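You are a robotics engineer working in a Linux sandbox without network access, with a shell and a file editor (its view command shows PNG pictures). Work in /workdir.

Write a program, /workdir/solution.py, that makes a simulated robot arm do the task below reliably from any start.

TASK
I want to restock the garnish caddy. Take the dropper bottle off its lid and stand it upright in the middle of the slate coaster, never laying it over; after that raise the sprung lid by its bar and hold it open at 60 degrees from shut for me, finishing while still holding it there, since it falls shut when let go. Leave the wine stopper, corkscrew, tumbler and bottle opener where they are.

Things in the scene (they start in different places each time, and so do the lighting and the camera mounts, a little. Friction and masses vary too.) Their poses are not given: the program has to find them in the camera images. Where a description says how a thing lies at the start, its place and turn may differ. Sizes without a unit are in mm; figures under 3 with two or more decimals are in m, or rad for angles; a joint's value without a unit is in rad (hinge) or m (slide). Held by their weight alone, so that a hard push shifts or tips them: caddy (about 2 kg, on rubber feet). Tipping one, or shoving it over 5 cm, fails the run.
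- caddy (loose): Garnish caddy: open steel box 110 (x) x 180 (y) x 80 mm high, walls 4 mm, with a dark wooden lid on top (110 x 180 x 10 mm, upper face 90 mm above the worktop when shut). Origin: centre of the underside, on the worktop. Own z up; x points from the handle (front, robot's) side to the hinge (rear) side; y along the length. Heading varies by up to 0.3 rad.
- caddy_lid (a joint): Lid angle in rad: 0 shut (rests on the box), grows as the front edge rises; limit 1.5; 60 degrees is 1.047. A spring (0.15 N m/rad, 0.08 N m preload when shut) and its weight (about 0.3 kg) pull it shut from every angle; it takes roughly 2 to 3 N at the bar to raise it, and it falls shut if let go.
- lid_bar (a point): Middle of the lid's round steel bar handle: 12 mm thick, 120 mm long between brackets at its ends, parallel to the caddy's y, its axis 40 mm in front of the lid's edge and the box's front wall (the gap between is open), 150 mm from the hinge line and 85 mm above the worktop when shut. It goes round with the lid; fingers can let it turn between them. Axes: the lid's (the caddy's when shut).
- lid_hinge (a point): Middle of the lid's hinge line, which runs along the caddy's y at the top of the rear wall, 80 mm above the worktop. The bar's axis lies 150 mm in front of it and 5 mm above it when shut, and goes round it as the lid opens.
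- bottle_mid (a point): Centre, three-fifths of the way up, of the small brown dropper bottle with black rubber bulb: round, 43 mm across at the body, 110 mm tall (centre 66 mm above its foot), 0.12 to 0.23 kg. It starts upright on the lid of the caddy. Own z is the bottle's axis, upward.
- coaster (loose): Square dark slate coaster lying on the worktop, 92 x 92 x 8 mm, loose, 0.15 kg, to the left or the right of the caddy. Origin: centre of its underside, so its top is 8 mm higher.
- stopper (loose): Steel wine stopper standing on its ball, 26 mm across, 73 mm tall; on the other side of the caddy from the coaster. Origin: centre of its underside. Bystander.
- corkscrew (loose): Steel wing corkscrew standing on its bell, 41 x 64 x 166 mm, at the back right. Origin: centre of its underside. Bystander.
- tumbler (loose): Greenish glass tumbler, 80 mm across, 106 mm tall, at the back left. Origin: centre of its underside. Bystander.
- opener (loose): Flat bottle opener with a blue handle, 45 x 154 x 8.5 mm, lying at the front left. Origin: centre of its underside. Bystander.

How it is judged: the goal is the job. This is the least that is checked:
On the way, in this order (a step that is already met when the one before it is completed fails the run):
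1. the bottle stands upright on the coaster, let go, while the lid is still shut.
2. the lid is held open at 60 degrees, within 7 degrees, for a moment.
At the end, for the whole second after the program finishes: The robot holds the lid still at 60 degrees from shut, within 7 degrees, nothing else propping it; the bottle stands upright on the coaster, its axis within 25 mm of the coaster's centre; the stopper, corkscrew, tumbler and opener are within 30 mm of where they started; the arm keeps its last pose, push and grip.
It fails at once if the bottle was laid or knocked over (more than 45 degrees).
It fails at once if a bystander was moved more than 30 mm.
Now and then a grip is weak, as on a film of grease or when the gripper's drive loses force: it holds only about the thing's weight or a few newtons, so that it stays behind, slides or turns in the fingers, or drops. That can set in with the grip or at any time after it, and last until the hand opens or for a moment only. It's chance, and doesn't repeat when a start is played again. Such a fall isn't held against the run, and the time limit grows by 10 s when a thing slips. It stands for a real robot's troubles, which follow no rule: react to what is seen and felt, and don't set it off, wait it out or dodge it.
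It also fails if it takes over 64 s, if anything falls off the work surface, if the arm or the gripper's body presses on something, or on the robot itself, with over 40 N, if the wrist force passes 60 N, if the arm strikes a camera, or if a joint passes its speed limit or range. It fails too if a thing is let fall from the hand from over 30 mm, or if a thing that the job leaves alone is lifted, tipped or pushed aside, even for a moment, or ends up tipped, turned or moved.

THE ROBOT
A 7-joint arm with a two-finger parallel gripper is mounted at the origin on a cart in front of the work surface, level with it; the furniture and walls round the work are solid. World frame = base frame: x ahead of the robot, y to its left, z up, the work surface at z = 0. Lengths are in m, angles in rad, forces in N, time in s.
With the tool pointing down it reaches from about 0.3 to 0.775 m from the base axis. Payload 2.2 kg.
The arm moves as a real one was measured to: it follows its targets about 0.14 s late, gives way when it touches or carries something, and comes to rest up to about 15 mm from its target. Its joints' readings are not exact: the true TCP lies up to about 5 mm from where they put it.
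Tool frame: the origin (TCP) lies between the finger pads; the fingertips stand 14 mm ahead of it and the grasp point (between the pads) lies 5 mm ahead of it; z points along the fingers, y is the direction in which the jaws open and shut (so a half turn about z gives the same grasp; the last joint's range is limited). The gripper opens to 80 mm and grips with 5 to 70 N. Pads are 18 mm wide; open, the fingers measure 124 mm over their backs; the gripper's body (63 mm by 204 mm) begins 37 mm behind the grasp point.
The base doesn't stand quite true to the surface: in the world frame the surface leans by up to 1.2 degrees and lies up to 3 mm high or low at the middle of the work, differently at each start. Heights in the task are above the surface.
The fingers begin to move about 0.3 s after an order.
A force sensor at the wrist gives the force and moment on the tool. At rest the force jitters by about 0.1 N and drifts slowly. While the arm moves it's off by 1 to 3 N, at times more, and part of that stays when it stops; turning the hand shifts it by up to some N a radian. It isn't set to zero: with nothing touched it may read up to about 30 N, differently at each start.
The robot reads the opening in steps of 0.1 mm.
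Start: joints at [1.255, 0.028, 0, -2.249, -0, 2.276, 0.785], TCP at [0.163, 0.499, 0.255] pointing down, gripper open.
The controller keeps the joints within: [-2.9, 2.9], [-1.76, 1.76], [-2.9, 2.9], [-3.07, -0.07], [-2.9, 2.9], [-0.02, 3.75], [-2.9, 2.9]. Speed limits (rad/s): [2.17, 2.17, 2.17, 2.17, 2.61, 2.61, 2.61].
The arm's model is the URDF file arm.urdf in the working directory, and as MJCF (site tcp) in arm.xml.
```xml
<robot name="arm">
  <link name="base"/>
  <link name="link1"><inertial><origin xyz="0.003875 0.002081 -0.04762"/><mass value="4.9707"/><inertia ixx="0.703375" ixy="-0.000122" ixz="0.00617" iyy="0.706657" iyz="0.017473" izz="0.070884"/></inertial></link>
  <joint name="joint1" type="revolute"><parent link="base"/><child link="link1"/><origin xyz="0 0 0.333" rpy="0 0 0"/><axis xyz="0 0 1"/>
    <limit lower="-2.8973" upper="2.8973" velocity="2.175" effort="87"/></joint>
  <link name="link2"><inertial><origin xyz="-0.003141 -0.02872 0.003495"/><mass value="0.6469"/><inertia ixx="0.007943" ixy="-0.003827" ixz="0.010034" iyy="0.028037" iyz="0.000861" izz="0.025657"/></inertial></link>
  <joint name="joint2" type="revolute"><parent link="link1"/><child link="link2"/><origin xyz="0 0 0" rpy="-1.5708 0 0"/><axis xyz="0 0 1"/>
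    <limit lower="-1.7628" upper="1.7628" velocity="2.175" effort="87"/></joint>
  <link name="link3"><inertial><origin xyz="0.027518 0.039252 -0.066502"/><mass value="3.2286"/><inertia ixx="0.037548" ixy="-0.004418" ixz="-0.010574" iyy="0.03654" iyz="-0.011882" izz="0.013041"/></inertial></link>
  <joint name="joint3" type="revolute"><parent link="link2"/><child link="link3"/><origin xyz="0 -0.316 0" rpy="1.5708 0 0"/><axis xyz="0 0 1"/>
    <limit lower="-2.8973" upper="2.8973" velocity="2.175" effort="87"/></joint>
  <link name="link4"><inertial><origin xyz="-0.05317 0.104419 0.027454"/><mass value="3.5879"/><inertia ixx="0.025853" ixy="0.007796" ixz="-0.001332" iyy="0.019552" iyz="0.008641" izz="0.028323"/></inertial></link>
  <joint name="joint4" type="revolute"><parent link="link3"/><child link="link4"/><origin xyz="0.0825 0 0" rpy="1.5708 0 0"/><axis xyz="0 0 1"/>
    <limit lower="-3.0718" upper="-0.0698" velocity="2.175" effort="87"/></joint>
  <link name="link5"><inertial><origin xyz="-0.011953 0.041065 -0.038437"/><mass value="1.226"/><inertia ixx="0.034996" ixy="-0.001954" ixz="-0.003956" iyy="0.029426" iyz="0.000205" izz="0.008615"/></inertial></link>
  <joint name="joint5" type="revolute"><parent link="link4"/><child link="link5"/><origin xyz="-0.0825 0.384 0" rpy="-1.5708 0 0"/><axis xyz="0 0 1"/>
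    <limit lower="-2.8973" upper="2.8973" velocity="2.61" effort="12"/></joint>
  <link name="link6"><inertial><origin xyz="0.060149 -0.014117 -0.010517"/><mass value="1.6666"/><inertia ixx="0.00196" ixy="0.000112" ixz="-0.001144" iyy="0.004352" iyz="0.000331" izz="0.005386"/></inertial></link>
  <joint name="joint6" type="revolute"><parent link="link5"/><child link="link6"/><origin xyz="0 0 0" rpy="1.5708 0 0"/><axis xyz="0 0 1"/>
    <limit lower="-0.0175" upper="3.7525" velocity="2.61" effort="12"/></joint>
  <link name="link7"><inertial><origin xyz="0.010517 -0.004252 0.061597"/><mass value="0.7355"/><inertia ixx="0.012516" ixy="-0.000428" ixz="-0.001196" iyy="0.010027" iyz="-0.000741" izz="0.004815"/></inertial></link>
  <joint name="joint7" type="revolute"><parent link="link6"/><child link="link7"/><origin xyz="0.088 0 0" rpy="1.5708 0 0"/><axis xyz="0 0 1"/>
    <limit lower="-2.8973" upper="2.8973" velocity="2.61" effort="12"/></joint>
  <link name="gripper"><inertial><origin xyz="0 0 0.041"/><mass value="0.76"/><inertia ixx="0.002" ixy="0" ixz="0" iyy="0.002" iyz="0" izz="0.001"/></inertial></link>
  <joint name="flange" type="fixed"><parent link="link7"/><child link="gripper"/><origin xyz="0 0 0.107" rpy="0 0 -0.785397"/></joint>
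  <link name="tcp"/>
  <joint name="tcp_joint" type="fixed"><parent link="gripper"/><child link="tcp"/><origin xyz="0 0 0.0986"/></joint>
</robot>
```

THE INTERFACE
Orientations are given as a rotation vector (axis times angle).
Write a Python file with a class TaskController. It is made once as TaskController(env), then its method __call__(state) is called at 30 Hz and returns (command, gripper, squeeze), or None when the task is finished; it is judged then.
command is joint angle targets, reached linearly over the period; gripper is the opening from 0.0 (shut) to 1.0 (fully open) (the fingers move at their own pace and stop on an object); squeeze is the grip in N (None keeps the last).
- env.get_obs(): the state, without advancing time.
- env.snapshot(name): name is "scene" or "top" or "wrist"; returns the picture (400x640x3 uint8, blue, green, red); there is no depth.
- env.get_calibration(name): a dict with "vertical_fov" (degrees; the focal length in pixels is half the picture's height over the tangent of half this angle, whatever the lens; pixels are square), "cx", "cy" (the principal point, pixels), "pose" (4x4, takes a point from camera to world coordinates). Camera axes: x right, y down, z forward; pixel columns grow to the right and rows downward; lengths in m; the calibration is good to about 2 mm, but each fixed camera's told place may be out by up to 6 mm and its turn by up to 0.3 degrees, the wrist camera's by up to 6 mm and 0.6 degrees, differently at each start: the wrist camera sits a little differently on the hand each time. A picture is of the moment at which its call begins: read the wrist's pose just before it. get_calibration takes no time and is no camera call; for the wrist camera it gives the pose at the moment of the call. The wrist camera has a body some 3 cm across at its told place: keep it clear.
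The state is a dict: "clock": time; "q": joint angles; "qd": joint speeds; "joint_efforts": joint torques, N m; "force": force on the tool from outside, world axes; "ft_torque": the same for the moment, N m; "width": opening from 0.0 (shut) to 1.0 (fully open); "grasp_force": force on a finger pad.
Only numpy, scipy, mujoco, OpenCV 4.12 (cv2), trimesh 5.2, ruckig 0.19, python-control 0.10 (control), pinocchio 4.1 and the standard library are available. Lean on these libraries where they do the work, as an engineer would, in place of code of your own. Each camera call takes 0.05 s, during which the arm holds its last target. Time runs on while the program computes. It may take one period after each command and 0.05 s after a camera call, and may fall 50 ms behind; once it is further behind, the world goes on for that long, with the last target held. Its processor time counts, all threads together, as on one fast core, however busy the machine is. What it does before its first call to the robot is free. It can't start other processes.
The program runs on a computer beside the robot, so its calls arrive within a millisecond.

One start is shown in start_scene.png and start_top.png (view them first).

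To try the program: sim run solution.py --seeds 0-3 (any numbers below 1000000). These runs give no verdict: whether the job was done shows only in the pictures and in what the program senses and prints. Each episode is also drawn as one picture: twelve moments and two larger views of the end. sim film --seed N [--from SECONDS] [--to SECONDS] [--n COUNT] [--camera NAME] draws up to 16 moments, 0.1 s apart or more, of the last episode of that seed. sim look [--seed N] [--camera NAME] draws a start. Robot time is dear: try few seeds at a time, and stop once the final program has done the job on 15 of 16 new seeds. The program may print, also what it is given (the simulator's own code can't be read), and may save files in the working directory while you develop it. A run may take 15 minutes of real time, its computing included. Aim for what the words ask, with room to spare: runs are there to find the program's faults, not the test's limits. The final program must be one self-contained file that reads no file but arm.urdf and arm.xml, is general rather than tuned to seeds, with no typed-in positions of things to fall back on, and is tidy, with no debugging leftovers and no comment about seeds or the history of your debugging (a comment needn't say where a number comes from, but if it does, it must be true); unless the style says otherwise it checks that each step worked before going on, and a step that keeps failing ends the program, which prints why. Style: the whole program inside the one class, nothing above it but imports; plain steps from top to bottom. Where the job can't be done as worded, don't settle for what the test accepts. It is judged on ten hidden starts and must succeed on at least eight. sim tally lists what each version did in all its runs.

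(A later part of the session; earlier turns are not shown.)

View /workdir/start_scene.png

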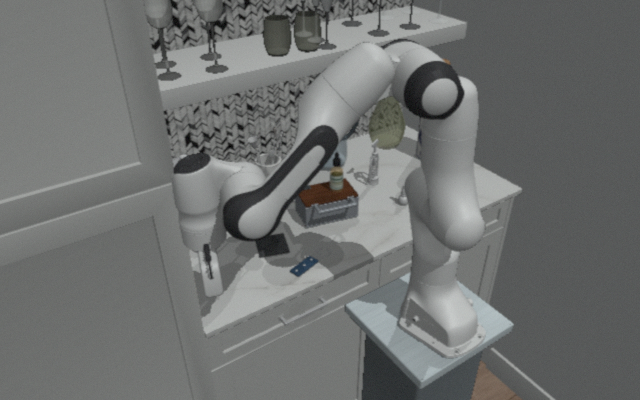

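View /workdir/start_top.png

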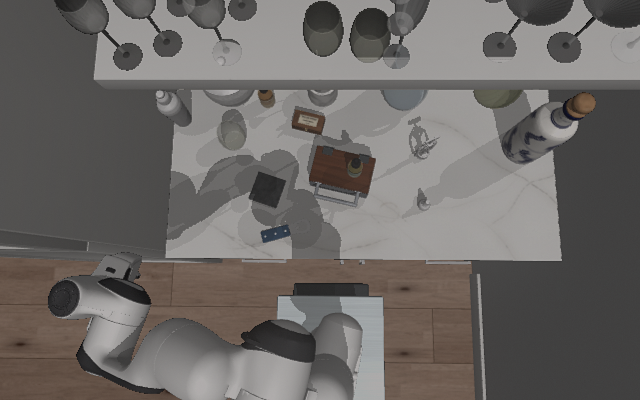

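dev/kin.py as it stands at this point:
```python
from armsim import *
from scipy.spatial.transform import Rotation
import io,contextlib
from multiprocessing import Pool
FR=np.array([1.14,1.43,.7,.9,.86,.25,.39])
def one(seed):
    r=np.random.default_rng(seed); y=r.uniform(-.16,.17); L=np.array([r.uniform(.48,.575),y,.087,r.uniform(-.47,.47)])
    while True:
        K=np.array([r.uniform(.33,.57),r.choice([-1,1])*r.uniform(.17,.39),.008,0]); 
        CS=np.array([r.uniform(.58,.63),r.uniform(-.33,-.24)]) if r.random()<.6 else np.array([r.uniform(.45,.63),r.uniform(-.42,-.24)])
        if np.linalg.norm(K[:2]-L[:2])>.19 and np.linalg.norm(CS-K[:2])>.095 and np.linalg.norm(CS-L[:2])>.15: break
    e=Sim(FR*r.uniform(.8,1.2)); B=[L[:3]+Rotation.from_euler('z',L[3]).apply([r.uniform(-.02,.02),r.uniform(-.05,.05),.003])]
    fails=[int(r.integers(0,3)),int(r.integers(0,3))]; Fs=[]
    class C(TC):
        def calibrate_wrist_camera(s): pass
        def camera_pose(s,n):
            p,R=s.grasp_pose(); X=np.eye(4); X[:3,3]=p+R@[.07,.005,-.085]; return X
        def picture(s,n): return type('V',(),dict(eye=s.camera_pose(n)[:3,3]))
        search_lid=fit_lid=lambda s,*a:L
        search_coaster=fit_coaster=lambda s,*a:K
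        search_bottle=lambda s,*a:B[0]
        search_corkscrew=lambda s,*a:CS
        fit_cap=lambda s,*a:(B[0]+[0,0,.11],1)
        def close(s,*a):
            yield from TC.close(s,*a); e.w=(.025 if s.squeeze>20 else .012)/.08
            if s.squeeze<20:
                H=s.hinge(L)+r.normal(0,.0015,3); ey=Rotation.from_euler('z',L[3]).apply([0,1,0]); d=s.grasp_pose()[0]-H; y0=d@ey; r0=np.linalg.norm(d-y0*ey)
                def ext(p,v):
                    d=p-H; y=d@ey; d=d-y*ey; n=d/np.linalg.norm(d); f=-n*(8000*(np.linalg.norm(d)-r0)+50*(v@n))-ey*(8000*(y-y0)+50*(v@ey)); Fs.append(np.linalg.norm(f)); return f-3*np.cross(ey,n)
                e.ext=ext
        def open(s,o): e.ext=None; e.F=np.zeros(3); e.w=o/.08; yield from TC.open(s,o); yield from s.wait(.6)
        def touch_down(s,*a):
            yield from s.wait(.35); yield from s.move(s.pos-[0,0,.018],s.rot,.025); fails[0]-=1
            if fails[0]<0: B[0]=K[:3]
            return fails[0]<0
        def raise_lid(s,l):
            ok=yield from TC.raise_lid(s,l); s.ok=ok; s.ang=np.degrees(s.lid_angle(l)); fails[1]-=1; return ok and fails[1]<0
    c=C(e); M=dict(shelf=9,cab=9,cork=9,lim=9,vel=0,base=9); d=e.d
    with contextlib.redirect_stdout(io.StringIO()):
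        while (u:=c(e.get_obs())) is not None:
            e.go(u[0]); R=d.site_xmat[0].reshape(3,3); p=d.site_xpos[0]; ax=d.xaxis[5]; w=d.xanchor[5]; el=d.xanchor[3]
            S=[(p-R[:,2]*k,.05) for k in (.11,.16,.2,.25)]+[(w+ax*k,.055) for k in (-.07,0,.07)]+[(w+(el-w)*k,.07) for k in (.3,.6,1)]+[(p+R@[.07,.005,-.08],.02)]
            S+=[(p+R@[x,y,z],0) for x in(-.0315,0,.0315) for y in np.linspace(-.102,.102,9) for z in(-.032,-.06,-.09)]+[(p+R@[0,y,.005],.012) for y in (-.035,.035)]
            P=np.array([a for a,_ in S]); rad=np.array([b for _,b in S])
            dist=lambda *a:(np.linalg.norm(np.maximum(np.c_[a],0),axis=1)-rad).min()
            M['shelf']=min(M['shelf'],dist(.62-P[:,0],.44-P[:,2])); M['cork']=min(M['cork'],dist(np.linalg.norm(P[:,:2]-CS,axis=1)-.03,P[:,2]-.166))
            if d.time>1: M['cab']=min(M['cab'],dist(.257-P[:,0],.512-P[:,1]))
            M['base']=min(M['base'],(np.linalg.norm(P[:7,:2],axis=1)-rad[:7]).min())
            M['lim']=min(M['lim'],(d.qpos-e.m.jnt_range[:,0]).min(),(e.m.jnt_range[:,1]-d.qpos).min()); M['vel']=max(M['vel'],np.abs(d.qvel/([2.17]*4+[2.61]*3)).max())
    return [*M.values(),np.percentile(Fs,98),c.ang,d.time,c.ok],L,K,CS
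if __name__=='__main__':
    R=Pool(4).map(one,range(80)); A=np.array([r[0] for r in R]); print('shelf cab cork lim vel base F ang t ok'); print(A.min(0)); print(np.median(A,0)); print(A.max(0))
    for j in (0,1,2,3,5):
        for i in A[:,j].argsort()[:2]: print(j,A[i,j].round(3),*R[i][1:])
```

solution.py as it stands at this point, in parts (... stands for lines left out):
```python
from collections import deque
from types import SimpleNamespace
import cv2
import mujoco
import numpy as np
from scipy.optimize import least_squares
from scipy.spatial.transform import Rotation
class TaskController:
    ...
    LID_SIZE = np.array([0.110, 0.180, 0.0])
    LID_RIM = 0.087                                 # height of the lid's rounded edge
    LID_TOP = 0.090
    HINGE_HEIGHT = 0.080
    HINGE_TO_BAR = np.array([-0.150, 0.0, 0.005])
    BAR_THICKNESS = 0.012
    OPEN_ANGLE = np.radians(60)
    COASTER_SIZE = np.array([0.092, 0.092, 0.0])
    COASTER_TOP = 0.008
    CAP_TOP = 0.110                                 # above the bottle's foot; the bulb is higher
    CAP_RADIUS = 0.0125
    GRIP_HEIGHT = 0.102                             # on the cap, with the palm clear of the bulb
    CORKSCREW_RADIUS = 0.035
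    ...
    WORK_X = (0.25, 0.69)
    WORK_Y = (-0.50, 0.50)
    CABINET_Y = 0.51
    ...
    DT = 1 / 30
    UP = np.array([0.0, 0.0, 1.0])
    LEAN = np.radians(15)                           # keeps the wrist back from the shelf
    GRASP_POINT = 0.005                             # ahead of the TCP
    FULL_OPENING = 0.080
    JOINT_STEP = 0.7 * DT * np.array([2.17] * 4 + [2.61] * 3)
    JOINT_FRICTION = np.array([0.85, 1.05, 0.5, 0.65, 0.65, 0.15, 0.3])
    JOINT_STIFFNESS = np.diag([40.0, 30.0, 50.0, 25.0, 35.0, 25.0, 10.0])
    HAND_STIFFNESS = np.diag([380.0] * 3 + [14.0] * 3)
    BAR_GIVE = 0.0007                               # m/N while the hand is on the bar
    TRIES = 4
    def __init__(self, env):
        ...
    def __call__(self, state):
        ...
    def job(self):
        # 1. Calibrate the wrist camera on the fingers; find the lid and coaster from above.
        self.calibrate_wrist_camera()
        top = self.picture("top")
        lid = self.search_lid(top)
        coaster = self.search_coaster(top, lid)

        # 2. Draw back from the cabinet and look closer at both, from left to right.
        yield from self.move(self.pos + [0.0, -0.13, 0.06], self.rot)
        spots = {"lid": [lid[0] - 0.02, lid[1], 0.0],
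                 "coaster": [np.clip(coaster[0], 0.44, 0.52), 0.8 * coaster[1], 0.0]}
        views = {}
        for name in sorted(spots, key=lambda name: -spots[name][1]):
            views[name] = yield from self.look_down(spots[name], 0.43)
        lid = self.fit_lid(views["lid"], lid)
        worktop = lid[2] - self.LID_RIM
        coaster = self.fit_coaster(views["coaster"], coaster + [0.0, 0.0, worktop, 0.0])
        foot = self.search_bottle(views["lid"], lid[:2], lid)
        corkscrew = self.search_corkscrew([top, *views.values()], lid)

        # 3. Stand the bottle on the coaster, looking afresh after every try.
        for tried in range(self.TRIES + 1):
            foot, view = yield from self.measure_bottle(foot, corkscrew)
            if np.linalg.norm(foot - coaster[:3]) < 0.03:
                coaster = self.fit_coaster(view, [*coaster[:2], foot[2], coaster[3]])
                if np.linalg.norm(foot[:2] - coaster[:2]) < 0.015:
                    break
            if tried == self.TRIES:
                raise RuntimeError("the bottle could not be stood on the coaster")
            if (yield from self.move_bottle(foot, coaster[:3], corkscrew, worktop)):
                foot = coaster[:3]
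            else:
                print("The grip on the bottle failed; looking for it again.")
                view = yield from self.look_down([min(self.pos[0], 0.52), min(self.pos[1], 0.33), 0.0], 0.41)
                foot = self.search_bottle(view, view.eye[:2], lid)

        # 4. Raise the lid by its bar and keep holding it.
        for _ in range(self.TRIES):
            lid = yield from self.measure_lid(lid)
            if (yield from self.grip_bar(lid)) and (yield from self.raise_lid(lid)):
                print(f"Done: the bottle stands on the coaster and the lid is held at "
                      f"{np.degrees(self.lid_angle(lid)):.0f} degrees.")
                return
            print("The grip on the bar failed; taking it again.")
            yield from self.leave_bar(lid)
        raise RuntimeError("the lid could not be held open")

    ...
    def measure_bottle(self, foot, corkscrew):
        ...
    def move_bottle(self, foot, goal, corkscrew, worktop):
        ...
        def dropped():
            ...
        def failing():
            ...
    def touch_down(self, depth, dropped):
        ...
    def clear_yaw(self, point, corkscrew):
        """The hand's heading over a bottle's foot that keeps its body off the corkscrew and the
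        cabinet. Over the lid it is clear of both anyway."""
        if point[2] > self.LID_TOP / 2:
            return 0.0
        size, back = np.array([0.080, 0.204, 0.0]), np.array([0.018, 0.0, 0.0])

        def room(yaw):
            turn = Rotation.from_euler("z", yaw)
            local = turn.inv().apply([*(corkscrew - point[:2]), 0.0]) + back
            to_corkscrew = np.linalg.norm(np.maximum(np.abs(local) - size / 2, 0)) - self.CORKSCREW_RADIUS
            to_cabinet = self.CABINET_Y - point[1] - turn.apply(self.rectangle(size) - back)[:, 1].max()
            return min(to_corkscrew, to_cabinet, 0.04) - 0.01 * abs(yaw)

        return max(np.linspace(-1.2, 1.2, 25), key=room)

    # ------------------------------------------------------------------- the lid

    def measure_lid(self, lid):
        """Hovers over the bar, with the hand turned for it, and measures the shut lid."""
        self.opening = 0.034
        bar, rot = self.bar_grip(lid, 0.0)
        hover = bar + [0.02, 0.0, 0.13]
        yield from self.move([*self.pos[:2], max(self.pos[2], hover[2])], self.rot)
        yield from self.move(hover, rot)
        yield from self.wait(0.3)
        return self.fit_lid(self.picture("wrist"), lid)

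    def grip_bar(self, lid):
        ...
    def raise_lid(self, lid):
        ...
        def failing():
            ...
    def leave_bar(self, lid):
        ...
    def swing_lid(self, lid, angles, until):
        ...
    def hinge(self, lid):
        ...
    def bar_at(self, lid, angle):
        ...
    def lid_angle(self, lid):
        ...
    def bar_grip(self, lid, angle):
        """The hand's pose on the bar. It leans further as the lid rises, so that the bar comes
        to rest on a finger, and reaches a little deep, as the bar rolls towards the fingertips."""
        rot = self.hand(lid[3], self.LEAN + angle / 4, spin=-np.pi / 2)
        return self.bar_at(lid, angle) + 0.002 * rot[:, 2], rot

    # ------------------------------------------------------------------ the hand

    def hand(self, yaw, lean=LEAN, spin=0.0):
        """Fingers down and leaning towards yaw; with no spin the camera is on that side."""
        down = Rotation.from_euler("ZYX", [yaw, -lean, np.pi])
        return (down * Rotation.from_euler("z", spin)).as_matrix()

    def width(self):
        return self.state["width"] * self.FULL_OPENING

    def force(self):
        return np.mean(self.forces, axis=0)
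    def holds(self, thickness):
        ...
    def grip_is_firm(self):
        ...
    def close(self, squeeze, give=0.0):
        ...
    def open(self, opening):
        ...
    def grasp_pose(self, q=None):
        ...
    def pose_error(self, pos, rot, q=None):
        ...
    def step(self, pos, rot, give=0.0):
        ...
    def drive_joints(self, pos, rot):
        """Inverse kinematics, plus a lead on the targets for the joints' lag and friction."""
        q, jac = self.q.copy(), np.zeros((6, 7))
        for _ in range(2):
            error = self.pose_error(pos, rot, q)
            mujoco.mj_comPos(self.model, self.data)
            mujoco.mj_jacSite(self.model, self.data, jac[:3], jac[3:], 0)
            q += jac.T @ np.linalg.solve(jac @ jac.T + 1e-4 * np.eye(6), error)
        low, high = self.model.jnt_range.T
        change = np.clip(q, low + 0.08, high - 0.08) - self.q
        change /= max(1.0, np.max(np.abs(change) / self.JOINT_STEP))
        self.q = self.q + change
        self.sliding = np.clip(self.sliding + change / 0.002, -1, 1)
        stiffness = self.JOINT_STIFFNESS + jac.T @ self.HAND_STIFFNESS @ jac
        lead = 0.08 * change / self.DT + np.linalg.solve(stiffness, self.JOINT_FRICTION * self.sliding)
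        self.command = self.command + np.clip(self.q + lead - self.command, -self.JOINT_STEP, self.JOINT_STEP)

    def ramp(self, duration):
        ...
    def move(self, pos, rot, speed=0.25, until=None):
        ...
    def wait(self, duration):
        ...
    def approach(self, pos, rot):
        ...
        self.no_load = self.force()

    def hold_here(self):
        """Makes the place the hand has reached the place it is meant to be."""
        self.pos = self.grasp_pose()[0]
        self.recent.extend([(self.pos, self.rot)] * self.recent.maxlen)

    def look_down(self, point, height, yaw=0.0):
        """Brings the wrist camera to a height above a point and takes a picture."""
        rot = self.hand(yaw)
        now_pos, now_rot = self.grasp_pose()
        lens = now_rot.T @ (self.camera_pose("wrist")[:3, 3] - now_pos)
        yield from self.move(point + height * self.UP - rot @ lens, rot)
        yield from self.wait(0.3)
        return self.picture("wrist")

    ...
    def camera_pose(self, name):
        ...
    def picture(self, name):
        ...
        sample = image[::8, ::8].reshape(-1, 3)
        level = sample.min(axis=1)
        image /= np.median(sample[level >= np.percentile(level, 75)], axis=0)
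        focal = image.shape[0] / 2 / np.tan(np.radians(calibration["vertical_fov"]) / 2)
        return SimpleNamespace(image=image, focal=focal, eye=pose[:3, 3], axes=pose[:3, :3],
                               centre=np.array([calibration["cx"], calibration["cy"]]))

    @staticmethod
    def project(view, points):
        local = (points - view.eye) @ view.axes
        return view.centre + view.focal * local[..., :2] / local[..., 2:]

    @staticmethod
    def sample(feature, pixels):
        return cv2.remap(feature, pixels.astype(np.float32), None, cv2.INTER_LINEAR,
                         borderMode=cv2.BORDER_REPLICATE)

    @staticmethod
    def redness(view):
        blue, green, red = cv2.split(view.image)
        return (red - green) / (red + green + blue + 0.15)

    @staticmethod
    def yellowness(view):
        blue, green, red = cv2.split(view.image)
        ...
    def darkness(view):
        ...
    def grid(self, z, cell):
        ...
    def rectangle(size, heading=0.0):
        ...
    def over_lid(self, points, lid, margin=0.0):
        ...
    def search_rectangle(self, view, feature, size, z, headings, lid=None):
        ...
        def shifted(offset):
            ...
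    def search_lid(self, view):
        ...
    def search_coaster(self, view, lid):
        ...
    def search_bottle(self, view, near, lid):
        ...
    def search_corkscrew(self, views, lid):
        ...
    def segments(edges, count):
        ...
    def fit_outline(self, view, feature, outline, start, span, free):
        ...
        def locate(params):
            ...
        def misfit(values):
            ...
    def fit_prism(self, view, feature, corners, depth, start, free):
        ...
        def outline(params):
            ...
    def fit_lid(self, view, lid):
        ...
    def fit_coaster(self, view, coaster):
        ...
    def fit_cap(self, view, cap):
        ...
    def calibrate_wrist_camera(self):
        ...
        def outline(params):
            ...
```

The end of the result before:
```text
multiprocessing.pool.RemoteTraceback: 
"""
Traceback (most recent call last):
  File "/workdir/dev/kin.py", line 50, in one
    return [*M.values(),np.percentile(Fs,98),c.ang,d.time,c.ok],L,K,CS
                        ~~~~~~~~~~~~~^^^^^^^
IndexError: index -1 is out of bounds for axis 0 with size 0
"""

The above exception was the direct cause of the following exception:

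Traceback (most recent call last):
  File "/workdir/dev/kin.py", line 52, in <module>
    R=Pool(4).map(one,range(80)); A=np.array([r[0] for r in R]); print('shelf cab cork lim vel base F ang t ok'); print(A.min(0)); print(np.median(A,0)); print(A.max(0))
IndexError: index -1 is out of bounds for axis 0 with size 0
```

```bash
cd /workdir/dev; sed -i 's/with contextlib.redirect_stdout(io.StringIO()):/with contextlib.redirect_stdout(buf:=io.StringIO()):/; s/^    return \[\*M.values/    if not Fs: print(seed,buf.getvalue()[-400:],L,K,CS,d.qpos,M); return [*M.values(),0,0,0,0],L,K,CS\n    return [*M.values/' kin.py; OMP_NUM_THREADS=1 python3 kin.py 2>&1 | tail -60
```

```text
grip 24.800000000006253 0.05199999999999999 30.0 [-0.0006  0.0001  0.0001  0.0019 -0.0005  0.0002]
down 24.800000000006253 False [ 0.0685 -0.3369  0.0819]
The grip on the bottle failed; looking for it again.
cap [ 0.5365 -0.0667  0.2   ] 1 [ 0.5371 -0.066   0.3684]
Stopped: the bottle could not be stood on the coaster.
 [ 0.5293 -0.0866  0.087  -0.3951] [0.4686 0.2702 0.008  0.    ] [ 0.4731 -0.2533] [ 0.4942 -0.2235 -0.6345 -2.5238 -0.193   2.5953  0.7935] {'shelf': np.float64(0.061994750365207366), 'cab': np.float64(0.08152815184222409), 'cork': np.float64(0.0786872172919699), 'lim': np.float64(0.481624996160698), 'vel': np.float64(0.4230815697110807), 'base': np.float64(0.24405768033993047)}
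75 ooking for it again.
cap [ 0.4862 -0.0582  0.2   ] 1 [ 0.4863 -0.0573  0.3699]
grip 24.800000000006253 0.05199999999999999 30.0 [-0.0003  0.0002 -0.0004  0.0007  0.0006  0.0001]
down 24.800000000006253 False [-0.0078 -0.3937  0.0824]
The grip on the bottle failed; looking for it again.
cap [ 0.4862 -0.0582  0.2   ] 1 [ 0.4863 -0.0573  0.3699]
Stopped: the bottle could not be stood on the coaster.
 [ 0.4945 -0.0896  0.087   0.1544] [0.4942 0.3353 0.008  0.    ] [ 0.6205 -0.264 ] [ 0.4776 -0.4152 -0.6377 -2.6706 -0.3784  2.564   0.9281] {'shelf': np.float64(0.0950346138018842), 'cab': np.float64(0.07794471469535867), 'cork': np.float64(0.14168655111959294), 'lim': np.float64(0.4011860327463532), 'vel': np.float64(0.4156292802038505), 'base': np.float64(0.2208863076330828)}
76  bottle failed; looking for it again.
cap [0.562  0.0565 0.2   ] 1 [0.5635 0.0575 0.3696]
grip 25.96666666667385 0.05199999999999999 30.0 [-0.0004 -0.0001 -0.0001  0.0008  0.0003  0.    ]
down 25.96666666667385 False [0.1485 0.2682 0.0821]
The grip on the bottle failed; looking for it again.
cap [0.562  0.0565 0.2   ] 1 [0.5635 0.0575 0.3696]
Stopped: the bottle could not be stood on the coaster.
 [0.5736 0.1061 0.087  0.1715] [ 0.4139 -0.2117  0.008   0.    ] [ 0.5962 -0.3049] [ 0.5928 -0.1202 -0.4714 -2.4395 -0.1695  2.5872  1.0353] {'shelf': np.float64(0.049507917122461706), 'cab': np.float64(0.08310622027901843), 'cork': np.float64(0.24018499661789827), 'lim': np.float64(0.44517755117296964), 'vel': np.float64(0.4180250611634371), 'base': np.float64(0.21558190280640277)}
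77 le failed; looking for it again.
cap [0.5449 0.107  0.2   ] 1 [0.5453 0.1076 0.3684]
grip 24.600000000006094 0.05199999999999999 30.0 [-0.0004 -0.0002 -0.0001  0.0005  0.0003 -0.    ]
down 24.600000000006094 False [ 0.1351 -0.1487  0.0821]
The grip on the bottle failed; looking for it again.
cap [0.5449 0.107  0.2   ] 1 [0.5453 0.1075 0.3685]
Stopped: the bottle could not be stood on the coaster.
 [ 0.5324  0.0994  0.087  -0.2407] [0.4103 0.2558 0.008  0.    ] [ 0.4663 -0.3527] [ 0.5715 -0.1384 -0.3447 -2.466  -0.2041  2.582   1.1702] {'shelf': np.float64(0.057606926505014366), 'cab': np.float64(0.082346483103368), 'cork': np.float64(0.3342043889939603), 'lim': np.float64(0.44357065399722506), 'vel': np.float64(0.4219254486799762), 'base': np.float64(0.23322514307650588)}
78 ottle failed; looking for it again.
cap [0.5556 0.0206 0.2   ] 1 [0.5566 0.0217 0.368 ]
grip 26.266666666674087 0.05199999999999999 30.0 [-0.0005  0.     -0.0001  0.0011  0.0001  0.0001]
down 26.266666666674087 False [0.0645 0.3777 0.0821]
The grip on the bottle failed; looking for it again.
cap [0.5556 0.0206 0.2   ] 1 [0.5566 0.0217 0.368 ]
Stopped: the bottle could not be stood on the coaster.
 [ 0.5669 -0.0218  0.087   0.017 ] [ 0.4916 -0.3571  0.008   0.    ] [ 0.6157 -0.2661] [ 0.5559 -0.1524 -0.5072 -2.4731 -0.1759  2.5933  0.9686] {'shelf': np.float64(0.05403415396119618), 'cab': np.float64(0.08477272636518443), 'cork': np.float64(0.1734527990403497), 'lim': np.float64(0.35941728077710033), 'vel': np.float64(0.4225626242304028), 'base': np.float64(0.19617020467216034)}
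79 ttle failed; looking for it again.
cap [0.4559 0.1713 0.2   ] 1 [0.4557 0.1715 0.3682]
grip 25.86666666667377 0.05199999999999999 30.0 [-0.0005 -0.0002 -0.      0.     -0.     -0.0001]
down 25.86666666667377 False [-0.0227  0.4541  0.082 ]
The grip on the bottle failed; looking for it again.
cap [0.4559 0.1713 0.2   ] 1 [0.4557 0.1715 0.3682]
Stopped: the bottle could not be stood on the coaster.
 [0.4868 0.1435 0.087  0.3977] [ 0.4791 -0.2826  0.008   0.    ] [ 0.47   -0.4126] [ 0.6105 -0.3279 -0.1933 -2.6534 -0.3015  2.5488  1.4371] {'shelf': np.float64(0.11885978391227044), 'cab': np.float64(0.08337145456368054), 'cork': np.float64(0.20109747096432945), 'lim': np.float64(0.34491396085762416), 'vel': np.float64(0.42326247101479647), 'base': np.float64(0.2099124085926607)}
shelf cab cork lim vel base F ang t ok
[0.03   0.0742 0.073  0.2226 0.4155 0.1345 0.     0.     0.     0.    ]
[0.0648 0.0834 0.1911 0.408  0.421  0.2167 0.     0.     0.     0.    ]
[0.1189 0.0858 0.4099 0.512  0.5952 0.257  0.     0.     0.     0.    ]
0 0.03 [ 0.5629 -0.1587  0.087  -0.2418] [ 0.4863 -0.3435  0.008   0.    ] [ 0.6119 -0.3262]
0 0.031 [ 0.568  -0.0213  0.087  -0.2126] [ 0.3444 -0.328   0.008   0.    ] [ 0.547  -0.3639]
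1 0.074 [ 0.5344 -0.1071  0.087  -0.1155] [0.4075 0.3839 0.008  0.    ] [ 0.5708 -0.2706]
1 0.075 [0.5072 0.1272 0.087  0.097 ] [0.5166 0.3714 0.008  0.    ] [ 0.6153 -0.4152]
2 0.073 [ 0.5292 -0.1444  0.087  -0.1176] [0.3849 0.3008 0.008  0.    ] [ 0.5822 -0.317 ]
2 0.077 [ 0.5025 -0.1317  0.087   0.2832] [ 0.3573 -0.2561  0.008   0.    ] [ 0.6015 -0.2772]
3 0.223 [ 0.48   -0.107   0.087  -0.2664] [ 0.3842 -0.3387  0.008   0.    ] [ 0.5137 -0.2786]
3 0.238 [ 0.5025 -0.1317  0.087   0.2832] [ 0.3573 -0.2561  0.008   0.    ] [ 0.6015 -0.2772]
5 0.135 [ 0.48   -0.107   0.087  -0.2664] [ 0.3842 -0.3387  0.008   0.    ] [ 0.5137 -0.2786]
5 0.141 [ 0.5025 -0.1317  0.087   0.2832] [ 0.3573 -0.2561  0.008   0.    ] [ 0.6015 -0.2772]
```

```bash
cd /workdir/dev; sed -i 's|e.w=(.025 if s.squeeze>20 else .012)/.08|e.w=(.025 if s.squeeze>20 else .012)/.08; yield|' kin.py; OMP_NUM_THREADS=1 python3 kin.py 2>&1 | tail -20
```

```text
shelf cab cork lim vel base F ang t ok
[ 0.0304  0.0302  0.0295  0.0345  0.4164  0.1345  1.8705 58.9585 22.2667  1.    ]
[ 0.0636  0.0834  0.118   0.2783  0.7054  0.201   4.7074 59.0915 45.8667  1.    ]
[ 0.1189  0.0858  0.41    0.5119  0.7763  0.257  38.8142 59.3141 69.4333  1.    ]
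0 0.03 [ 0.5629 -0.1587  0.087  -0.2418] [ 0.4863 -0.3435  0.008   0.    ] [ 0.6119 -0.3262]
0 0.031 [ 0.568  -0.0213  0.087  -0.2126] [ 0.3444 -0.328   0.008   0.    ] [ 0.547  -0.3639]
1 0.03 [0.5072 0.1272 0.087  0.097 ] [0.5166 0.3714 0.008  0.    ] [ 0.6153 -0.4152]
1 0.032 [ 0.5092  0.151   0.087  -0.2304] [0.448 0.37  0.008 0.   ] [ 0.4777 -0.2852]
2 0.029 [ 0.553   0.1549  0.087  -0.3516] [ 0.5285 -0.247   0.008   0.    ] [ 0.6101 -0.2995]
2 0.03 [ 0.5236 -0.0485  0.087   0.4089] [ 0.547  -0.3488  0.008   0.    ] [ 0.6289 -0.2978]
3 0.035 [ 0.4921 -0.0233  0.087   0.0131] [0.4013 0.2649 0.008  0.    ] [ 0.5978 -0.322 ]
3 0.054 [ 0.5575  0.0686  0.087  -0.1463] [ 0.3408 -0.2022  0.008   0.    ] [ 0.5122 -0.3377]
5 0.135 [ 0.48   -0.107   0.087  -0.2664] [ 0.3842 -0.3387  0.008   0.    ] [ 0.5137 -0.2786]
5 0.141 [ 0.5025 -0.1317  0.087   0.2832] [ 0.3573 -0.2561  0.008   0.    ] [ 0.6015 -0.2772]
```

```bash
cd /workdir/dev; python3 - <<'E'
s=open('kin.py').read()
s=s.replace("e.go(u[0]);","e.go(u[0]); LOG.append(np.r_[d.time,d.qpos,e.F]);").replace("c=C(e);","LOG=[]; c=C(e);").replace("c.ok],L,K,CS","c.ok],L,K,CS,np.array(LOG)").replace("*R[i][1:])","*R[i][1:4])")
s+='''    print(np.sort(A[:,6]).round(1))
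    import matplotlib; matplotlib.use('Agg'); import matplotlib.pyplot as plt
    I=list(A[:,6].argsort()[-4:])+list(A[:,3].argsort()[:2]); fig,ax=plt.subplots(6,2,figsize=(20,14))
    for a,i in zip(ax,I): G=R[i][4]; a[0].plot(G[:,0],G[:,1:8]); a[1].plot(G[:,0],G[:,8:]); a[0].grid(); a[0].set_title(str(R[i][1]))
    plt.tight_layout(); plt.savefig('m2.png')
'''
open('kin.py','w').write(s)
E
OMP_NUM_THREADS=1 python3 kin.py 2>&1 | tail -4
```

View /workdir/m2.png

```text
5 0.141 [ 0.5025 -0.1317  0.087   0.2832] [ 0.3573 -0.2561  0.008   0.    ] [ 0.6015 -0.2772]
[ 1.9  2.   2.2  2.2  2.2  2.2  2.5  2.6  2.7  2.8  2.8  2.9  3.   3.   3.1  3.1  3.1  3.2  3.2  3.4  3.5  3.8  3.8  3.8  3.9  3.9  4.   4.2  4.2  4.2  4.2  4.2  4.3  4.3  4.4  4.4  4.5  4.6  4.6
  4.7  4.7  4.7  4.8  4.8  4.8  4.9  5.   5.   5.   5.1  5.1  5.1  5.1  5.2  5.2  5.2  5.3  5.3  5.5  5.5  5.5  5.8  6.   6.1  6.1  6.1  6.2  6.2  6.3  6.4  6.4  6.4  7.7  9.1 10.  10.  10.4 12.4
 23.5 39.1]
```

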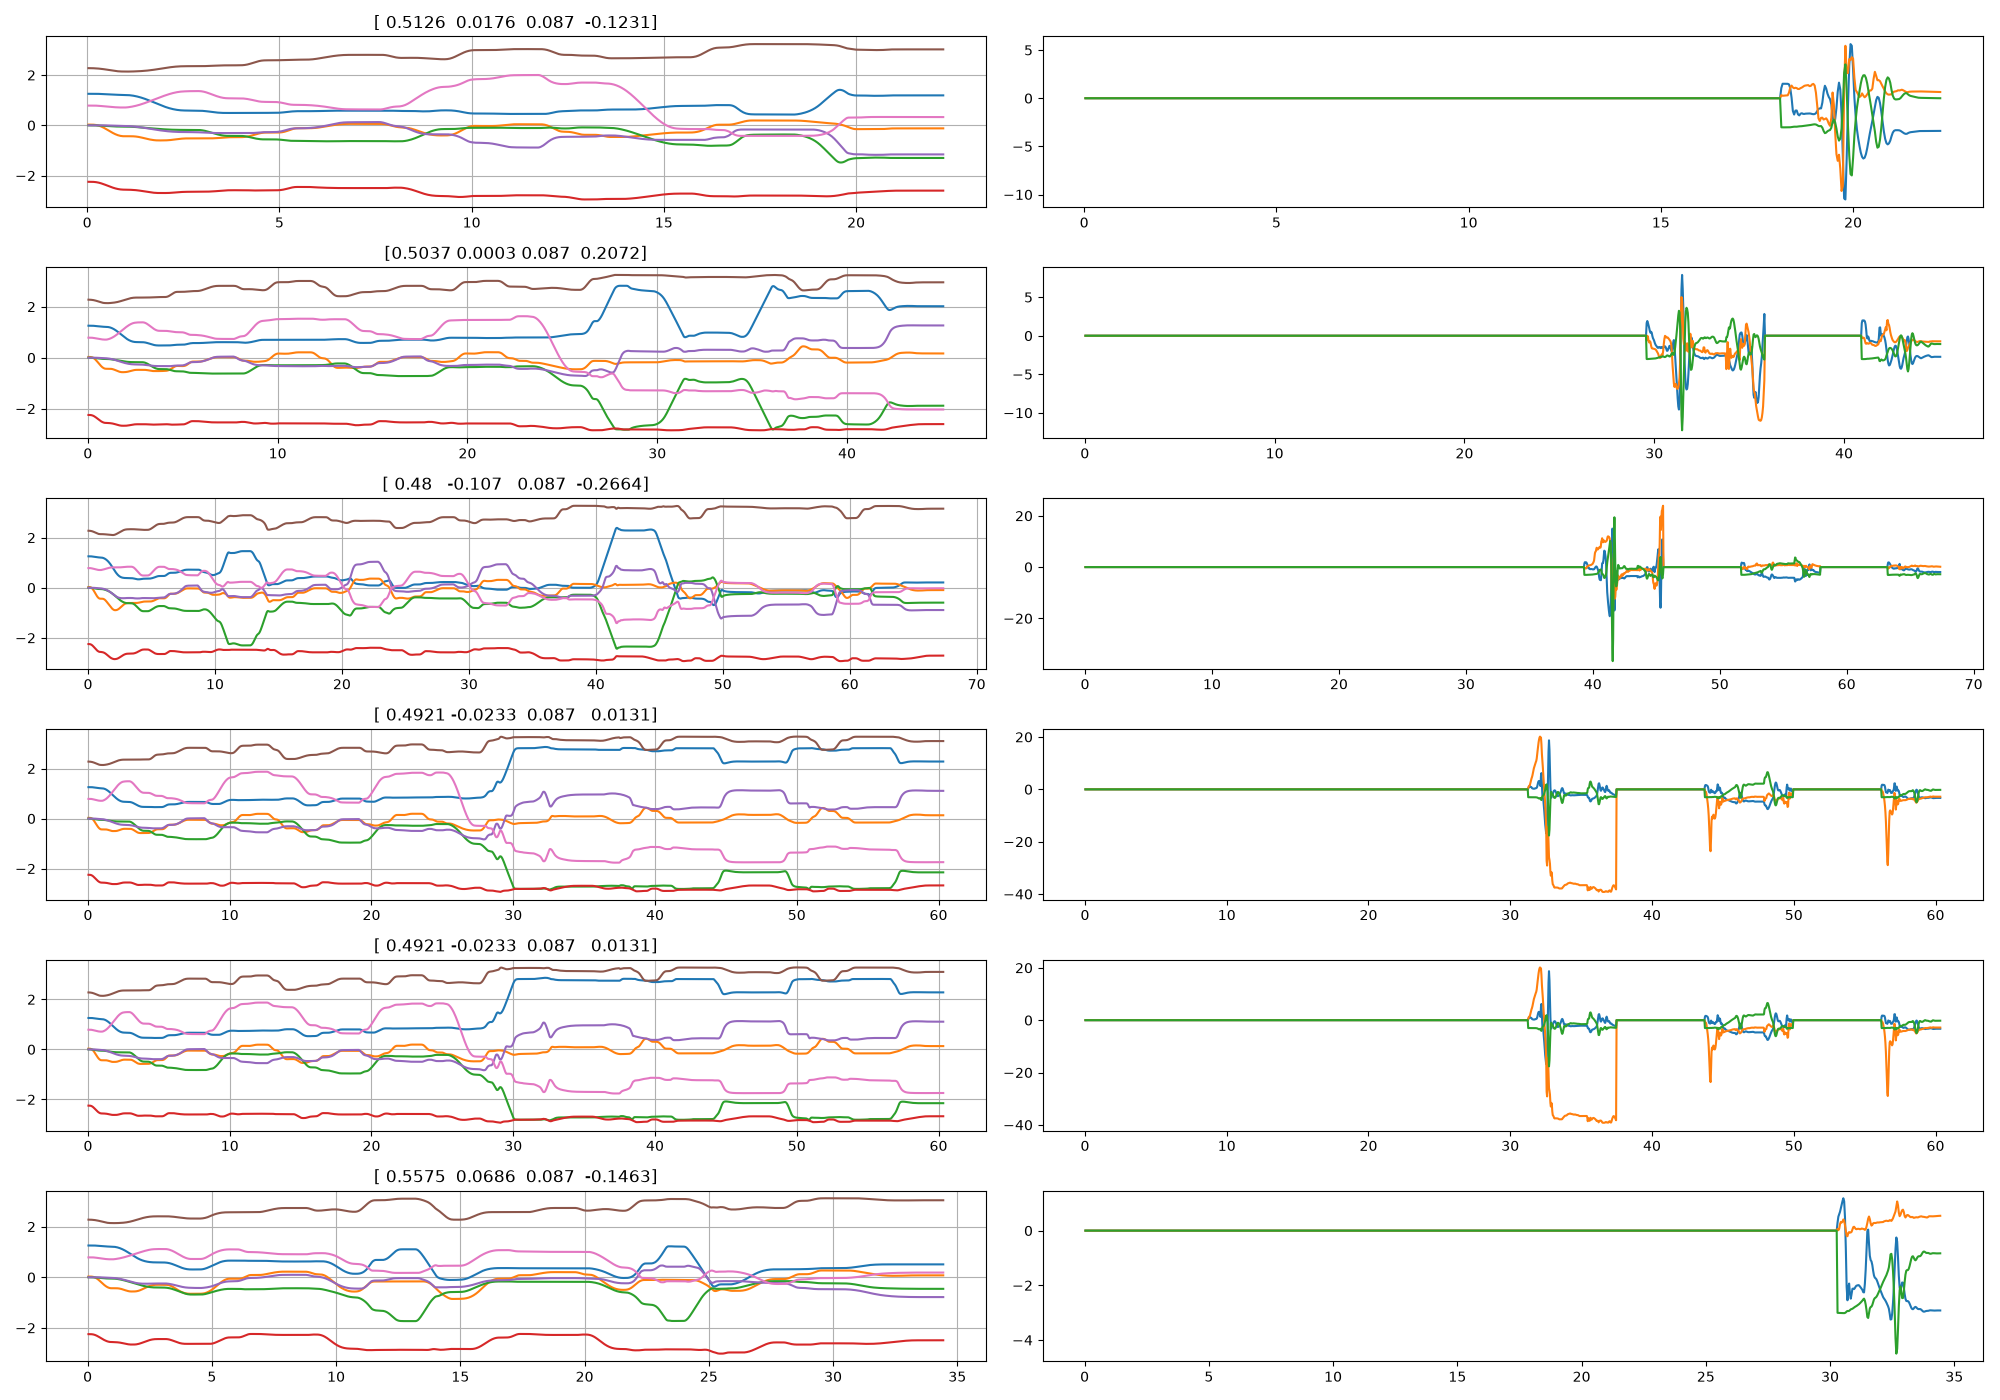

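```bash
cd /workdir; python3 - <<'E'
s=open('solution.py').read()
def rep(a,b):
    global s
    assert s.count(a)==1,(a,s.count(a)); s=s.replace(a,b)
rep('''        """Inverse kinematics, plus a lead on the targets for the joints' lag and friction."""
        q, jac = self.q.copy(), np.zeros((6, 7))
''','''        """Inverse kinematics that keeps the arm near its upright plane (joints 3 and 5 small),
        plus a lead on the targets for the joints' lag and friction."""
        q, jac = self.q.copy(), np.zeros((6, 7))
        weight, posture = np.repeat([8.0, 1.0], 3), 0.08 * np.eye(7)[[2, 4]]
''')
rep("            q += jac.T @ np.linalg.solve(jac @ jac.T + 1e-4 * np.eye(6), error)\n","            q += np.linalg.lstsq(np.r_[weight[:, None] * jac, posture], np.r_[weight * error, -posture @ q])[0]\n")
rep('''        rot = self.hand(lid[3], self.LEAN + angle / 4, spin=-np.pi / 2)
        return self.bar_at(lid, angle) + 0.002 * rot[:, 2], rot
''','''        bar = self.bar_at(lid, angle)
        fingers = self.hand(self.bearing(bar), self.LEAN + angle / 4)[:, 2]
        jaws = np.cross(fingers, [-np.sin(lid[3]), np.cos(lid[3]), 0.0])
        jaws /= np.linalg.norm(jaws)
        return bar + 0.002 * fingers, np.c_[np.cross(jaws, fingers), jaws, fingers]
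''')
rep('''    def hand(self, yaw, lean=LEAN, spin=0.0):
        """Fingers down and leaning towards yaw; with no spin the camera is on that side."""
        down = Rotation.from_euler("ZYX", [yaw, -lean, np.pi])
        return (down * Rotation.from_euler("z", spin)).as_matrix()
''','''    @staticmethod
    def bearing(point):
        return np.arctan2(point[1], point[0])

    def hand(self, yaw, lean=LEAN):
        """Fingers down and leaning towards yaw, with the camera on that side."""
        return Rotation.from_euler("ZYX", [yaw, -lean, np.pi]).as_matrix()
''')
rep('''        if point[2] > self.LID_TOP / 2:
            return 0.0
''','''        outward = self.bearing(point)
        if point[2] > self.LID_TOP / 2:
            return outward
''')
rep("0.04) - 0.01 * abs(yaw)","0.04) - 0.01 * abs(yaw - outward)")
rep("return max(np.linspace(-1.2, 1.2, 25), key=room)","return max(outward + np.linspace(-1.2, 1.2, 25), key=room)")
rep("height, yaw=0.0):","height, yaw=None):")
rep("        rot = self.hand(yaw)\n","        rot = self.hand(self.bearing(point) if yaw is None else yaw)\n")
open('solution.py','w').write(s)
E
cd dev; sed -i 's/range(80)/range(120)/' kin.py; OMP_NUM_THREADS=1 python3 kin.py 2>&1 | tail -20
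```

View /workdir/m2.png

```text
shelf cab cork lim vel base F ang t ok
[ 0.0293  0.0417  0.0299  0.0681  0.4201  0.1457  1.9368 58.9011 21.1333  1.    ]
[ 0.0659  0.0835  0.1259  0.2459  0.5343  0.2104  4.0262 59.0962 45.1     1.    ]
[ 0.1178  0.0857  0.4064  0.4915  0.7295  0.257  23.8532 60.4646 68.7333  1.    ]
0 0.029 [ 0.5742  0.0506  0.087  -0.3791] [ 0.4516 -0.2153  0.008   0.    ] [ 0.5473 -0.3098]
0 0.03 [ 0.5609  0.1514  0.087  -0.4021] [ 0.4246 -0.2041  0.008   0.    ] [ 0.5923 -0.2942]
1 0.042 [ 0.5316  0.1652  0.087  -0.0382] [0.3379 0.3851 0.008  0.    ] [ 0.4769 -0.2951]
1 0.042 [ 0.5612  0.1692  0.087  -0.2654] [0.5652 0.3766 0.008  0.    ] [ 0.5953 -0.2443]
2 0.03 [ 0.553   0.1549  0.087  -0.3516] [ 0.5285 -0.247   0.008   0.    ] [ 0.6101 -0.2995]
2 0.03 [ 0.5236 -0.0485  0.087   0.4089] [ 0.547  -0.3488  0.008   0.    ] [ 0.6289 -0.2978]
3 0.068 [ 0.5126  0.0176  0.087  -0.1231] [0.3595 0.1814 0.008  0.    ] [ 0.4516 -0.2438]
3 0.076 [ 0.5575  0.0686  0.087  -0.1463] [ 0.3408 -0.2022  0.008   0.    ] [ 0.5122 -0.3377]
5 0.146 [ 0.48   -0.107   0.087  -0.2664] [ 0.3842 -0.3387  0.008   0.    ] [ 0.5137 -0.2786]
5 0.151 [ 0.5575  0.0686  0.087  -0.1463] [ 0.3408 -0.2022  0.008   0.    ] [ 0.5122 -0.3377]
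[ 1.9  2.   2.   2.1  2.2  2.2  2.2  2.2  2.2  2.3  2.3  2.3  2.3  2.4  2.4  2.4  2.4  2.4  2.4  2.5  2.5  2.5  2.6  2.6  2.6  2.6  2.7  2.7  2.7  2.8  2.8  2.9  2.9  2.9  3.   3.   3.2  3.3  3.3
  3.4  3.4  3.4  3.5  3.5  3.5  3.5  3.6  3.6  3.7  3.7  3.8  3.8  3.9  3.9  3.9  3.9  4.   4.   4.   4.   4.   4.1  4.1  4.1  4.1  4.1  4.2  4.2  4.3  4.3  4.3  4.3  4.3  4.4  4.4  4.4  4.4  4.5
  4.5  4.5  4.5  4.5  4.5  4.5  4.6  4.6  4.6  4.6  4.7  4.7  4.7  4.8  4.8  4.9  4.9  4.9  4.9  4.9  5.   5.   5.   5.2  5.2  5.3  5.3  5.5  5.6  5.7  5.7  5.8  5.9  6.   6.1  6.2  6.3  6.4  6.8
  7.   7.  23.9]
```

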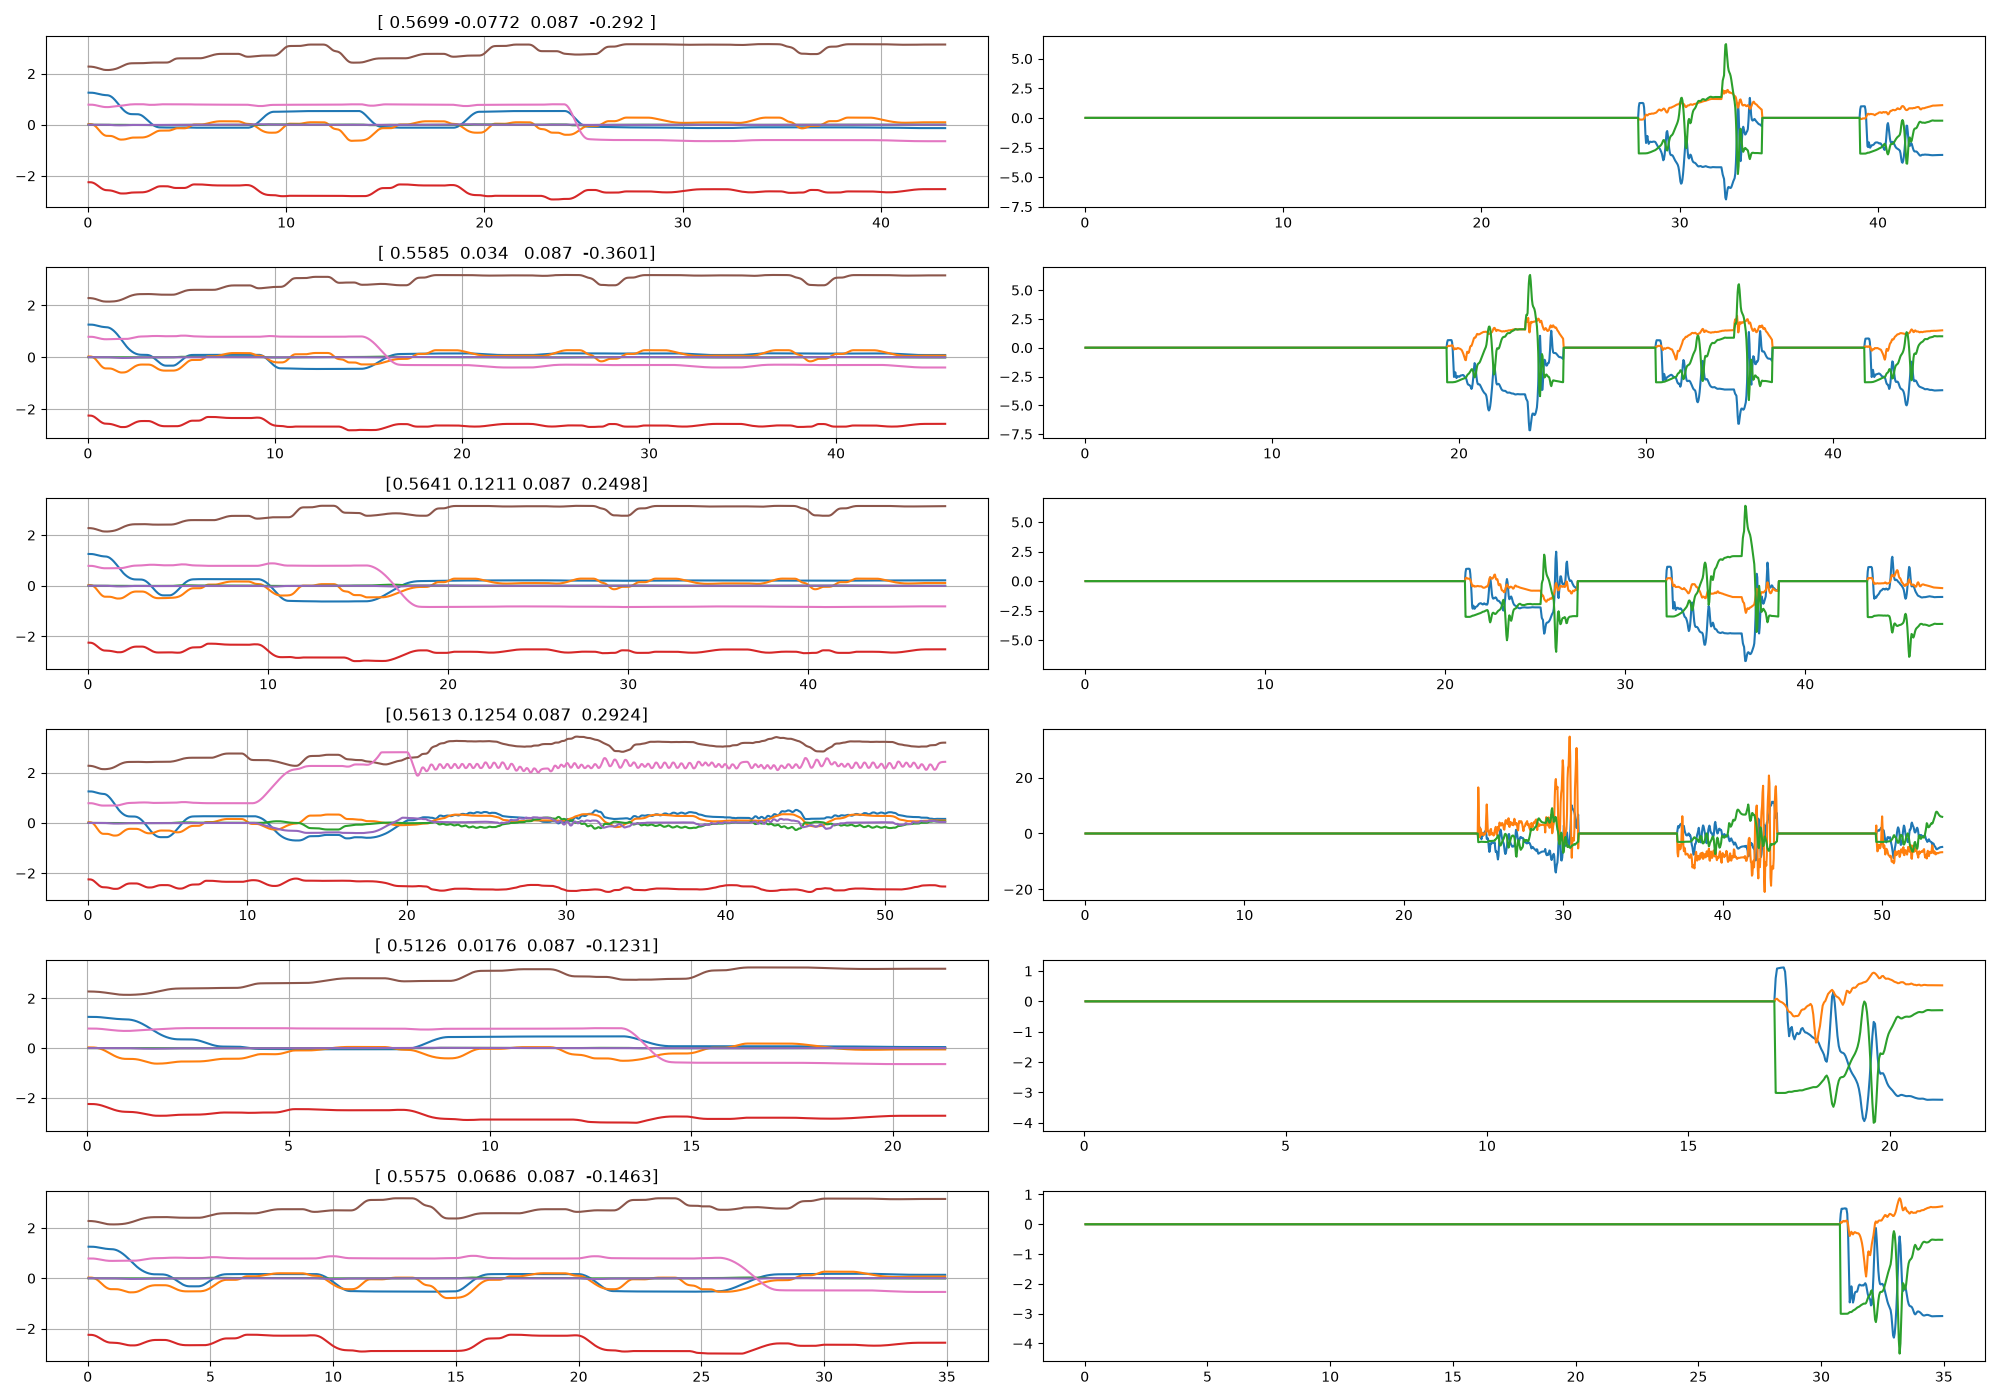

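```bash
cd /workdir; python3 - <<'E'
s=open('solution.py').read()
def rep(a,b):
    global s
    assert s.count(a)==1,(a,s.count(a)); s=s.replace(a,b)
rep('''        hover = bar + [0.02, 0.0, 0.13]
        yield from self.move([*self.pos[:2], max(self.pos[2], hover[2])], self.rot)
        yield from self.move(hover, rot)
''','''        yield from self.move(bar + [0.02, 0.0, 0.13], rot)
''')
rep('''        # 4. Raise the lid by its bar and keep holding it.
''','''        # 4. Rise clear of the bottle, with the wrist turned back to the middle of its range.
        yield from self.move([*coaster[:2], worktop + 0.23], self.hand(self.bearing(coaster)))

        # 5. Raise the lid by its bar and keep holding it.
''')
rep('''        rot = self.hand(self.bearing(point) if yaw is None else yaw)
''','''        lean = np.interp(np.hypot(*point[:2]), [0.40, 0.46], [0.0, self.LEAN])   # no room for it close in
        rot = self.hand(self.bearing(point) if yaw is None else yaw, lean)
''')
open('solution.py','w').write(s)
s=open('dev/kin.py').read()
s=s.replace("            if fails[0]<0: B[0]","            M['tilt']=max(M['tilt'],np.degrees(np.linalg.norm(s.pose_error(s.pos,s.rot)[3:5])))\n            if fails[0]<0: B[0]").replace("base=9)","base=9,tilt=0)").replace("A[:,6]","A[:,7]").replace("base F","base tilt F").replace(">.19 and",">.18 and").replace("range(120)","range(200)")
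open('dev/kin.py','w').write(s)
E
cd dev; OMP_NUM_THREADS=1 python3 kin.py 2>&1 | tail -22
```

```text
shelf cab cork lim vel base tilt F ang t ok
[ 0.0221  0.0318  0.0299  0.1349  0.4158  0.1444  0.0036  1.8838 58.9216 20.6667  1.    ]
[ 0.0672  0.0833  0.1251  0.2653  0.5531  0.2123  0.042   4.0826 59.0877 44.6333  1.    ]
[ 0.1178  0.0857  0.4064  0.4935  0.7278  0.257   0.0775  9.6192 59.3253 68.3     1.    ]
0 0.022 [0.5711 0.0998 0.087  0.3376] [ 0.5615 -0.3841  0.008   0.    ] [ 0.5828 -0.2707]
0 0.026 [0.5693 0.143  0.087  0.4335] [0.3608 0.2012 0.008  0.    ] [ 0.6239 -0.2947]
1 0.032 [ 0.4943 -0.1367  0.087  -0.3339] [0.4765 0.3897 0.008  0.    ] [ 0.5885 -0.3259]
1 0.035 [0.554  0.1598 0.087  0.0893] [0.4727 0.3868 0.008  0.    ] [ 0.6295 -0.317 ]
2 0.03 [ 0.553   0.1549  0.087  -0.3516] [ 0.5285 -0.247   0.008   0.    ] [ 0.6101 -0.2995]
2 0.03 [0.5711 0.0998 0.087  0.3376] [ 0.5615 -0.3841  0.008   0.    ] [ 0.5828 -0.2707]
3 0.135 [ 0.4857  0.1016  0.087  -0.1883] [ 0.3521 -0.1859  0.008   0.    ] [ 0.5984 -0.3306]
3 0.141 [ 0.4842 -0.0556  0.087   0.1213] [ 0.4038 -0.2245  0.008   0.    ] [ 0.5233 -0.3531]
5 0.144 [ 0.4804 -0.1142  0.087  -0.3785] [ 0.3476 -0.3362  0.008   0.    ] [ 0.5823 -0.3807]
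5 0.146 [ 0.48   -0.107   0.087  -0.2664] [ 0.3842 -0.3387  0.008   0.    ] [ 0.5137 -0.2786]
[1.9 1.9 2.  2.  2.  2.  2.1 2.1 2.1 2.1 2.1 2.1 2.2 2.2 2.2 2.2 2.3 2.3 2.3 2.4 2.4 2.4 2.5 2.5 2.5 2.5 2.5 2.5 2.6 2.6 2.6 2.6 2.6 2.6 2.6 2.7 2.7 2.8 2.8 2.8 2.8 2.8 2.9 2.9 2.9 2.9 3.  3.  3.
 3.  3.  3.1 3.1 3.1 3.1 3.2 3.2 3.2 3.3 3.3 3.4 3.4 3.4 3.5 3.5 3.5 3.5 3.5 3.6 3.6 3.6 3.6 3.6 3.6 3.7 3.7 3.7 3.7 3.7 3.7 3.7 3.7 3.8 3.8 3.8 3.8 3.8 3.8 3.9 3.9 3.9 3.9 3.9 3.9 4.  4.  4.1 4.1
 4.1 4.1 4.1 4.2 4.2 4.2 4.2 4.2 4.3 4.3 4.3 4.3 4.3 4.3 4.3 4.3 4.4 4.4 4.4 4.4 4.4 4.4 4.4 4.4 4.4 4.4 4.4 4.4 4.5 4.5 4.5 4.5 4.5 4.5 4.5 4.5 4.5 4.5 4.5 4.5 4.6 4.6 4.6 4.7 4.7 4.7 4.7 4.7 4.7
 4.7 4.7 4.7 4.8 4.8 4.8 4.8 4.8 4.9 4.9 4.9 4.9 4.9 4.9 4.9 4.9 4.9 5.  5.  5.  5.  5.  5.  5.  5.1 5.1 5.1 5.1 5.2 5.2 5.3 5.4 5.4 5.4 5.5 5.6 5.6 5.7 5.7 5.8 5.8 5.9 5.9 6.  6.2 6.2 6.4 6.5 6.6
 6.9 6.9 7.  9.6]
```

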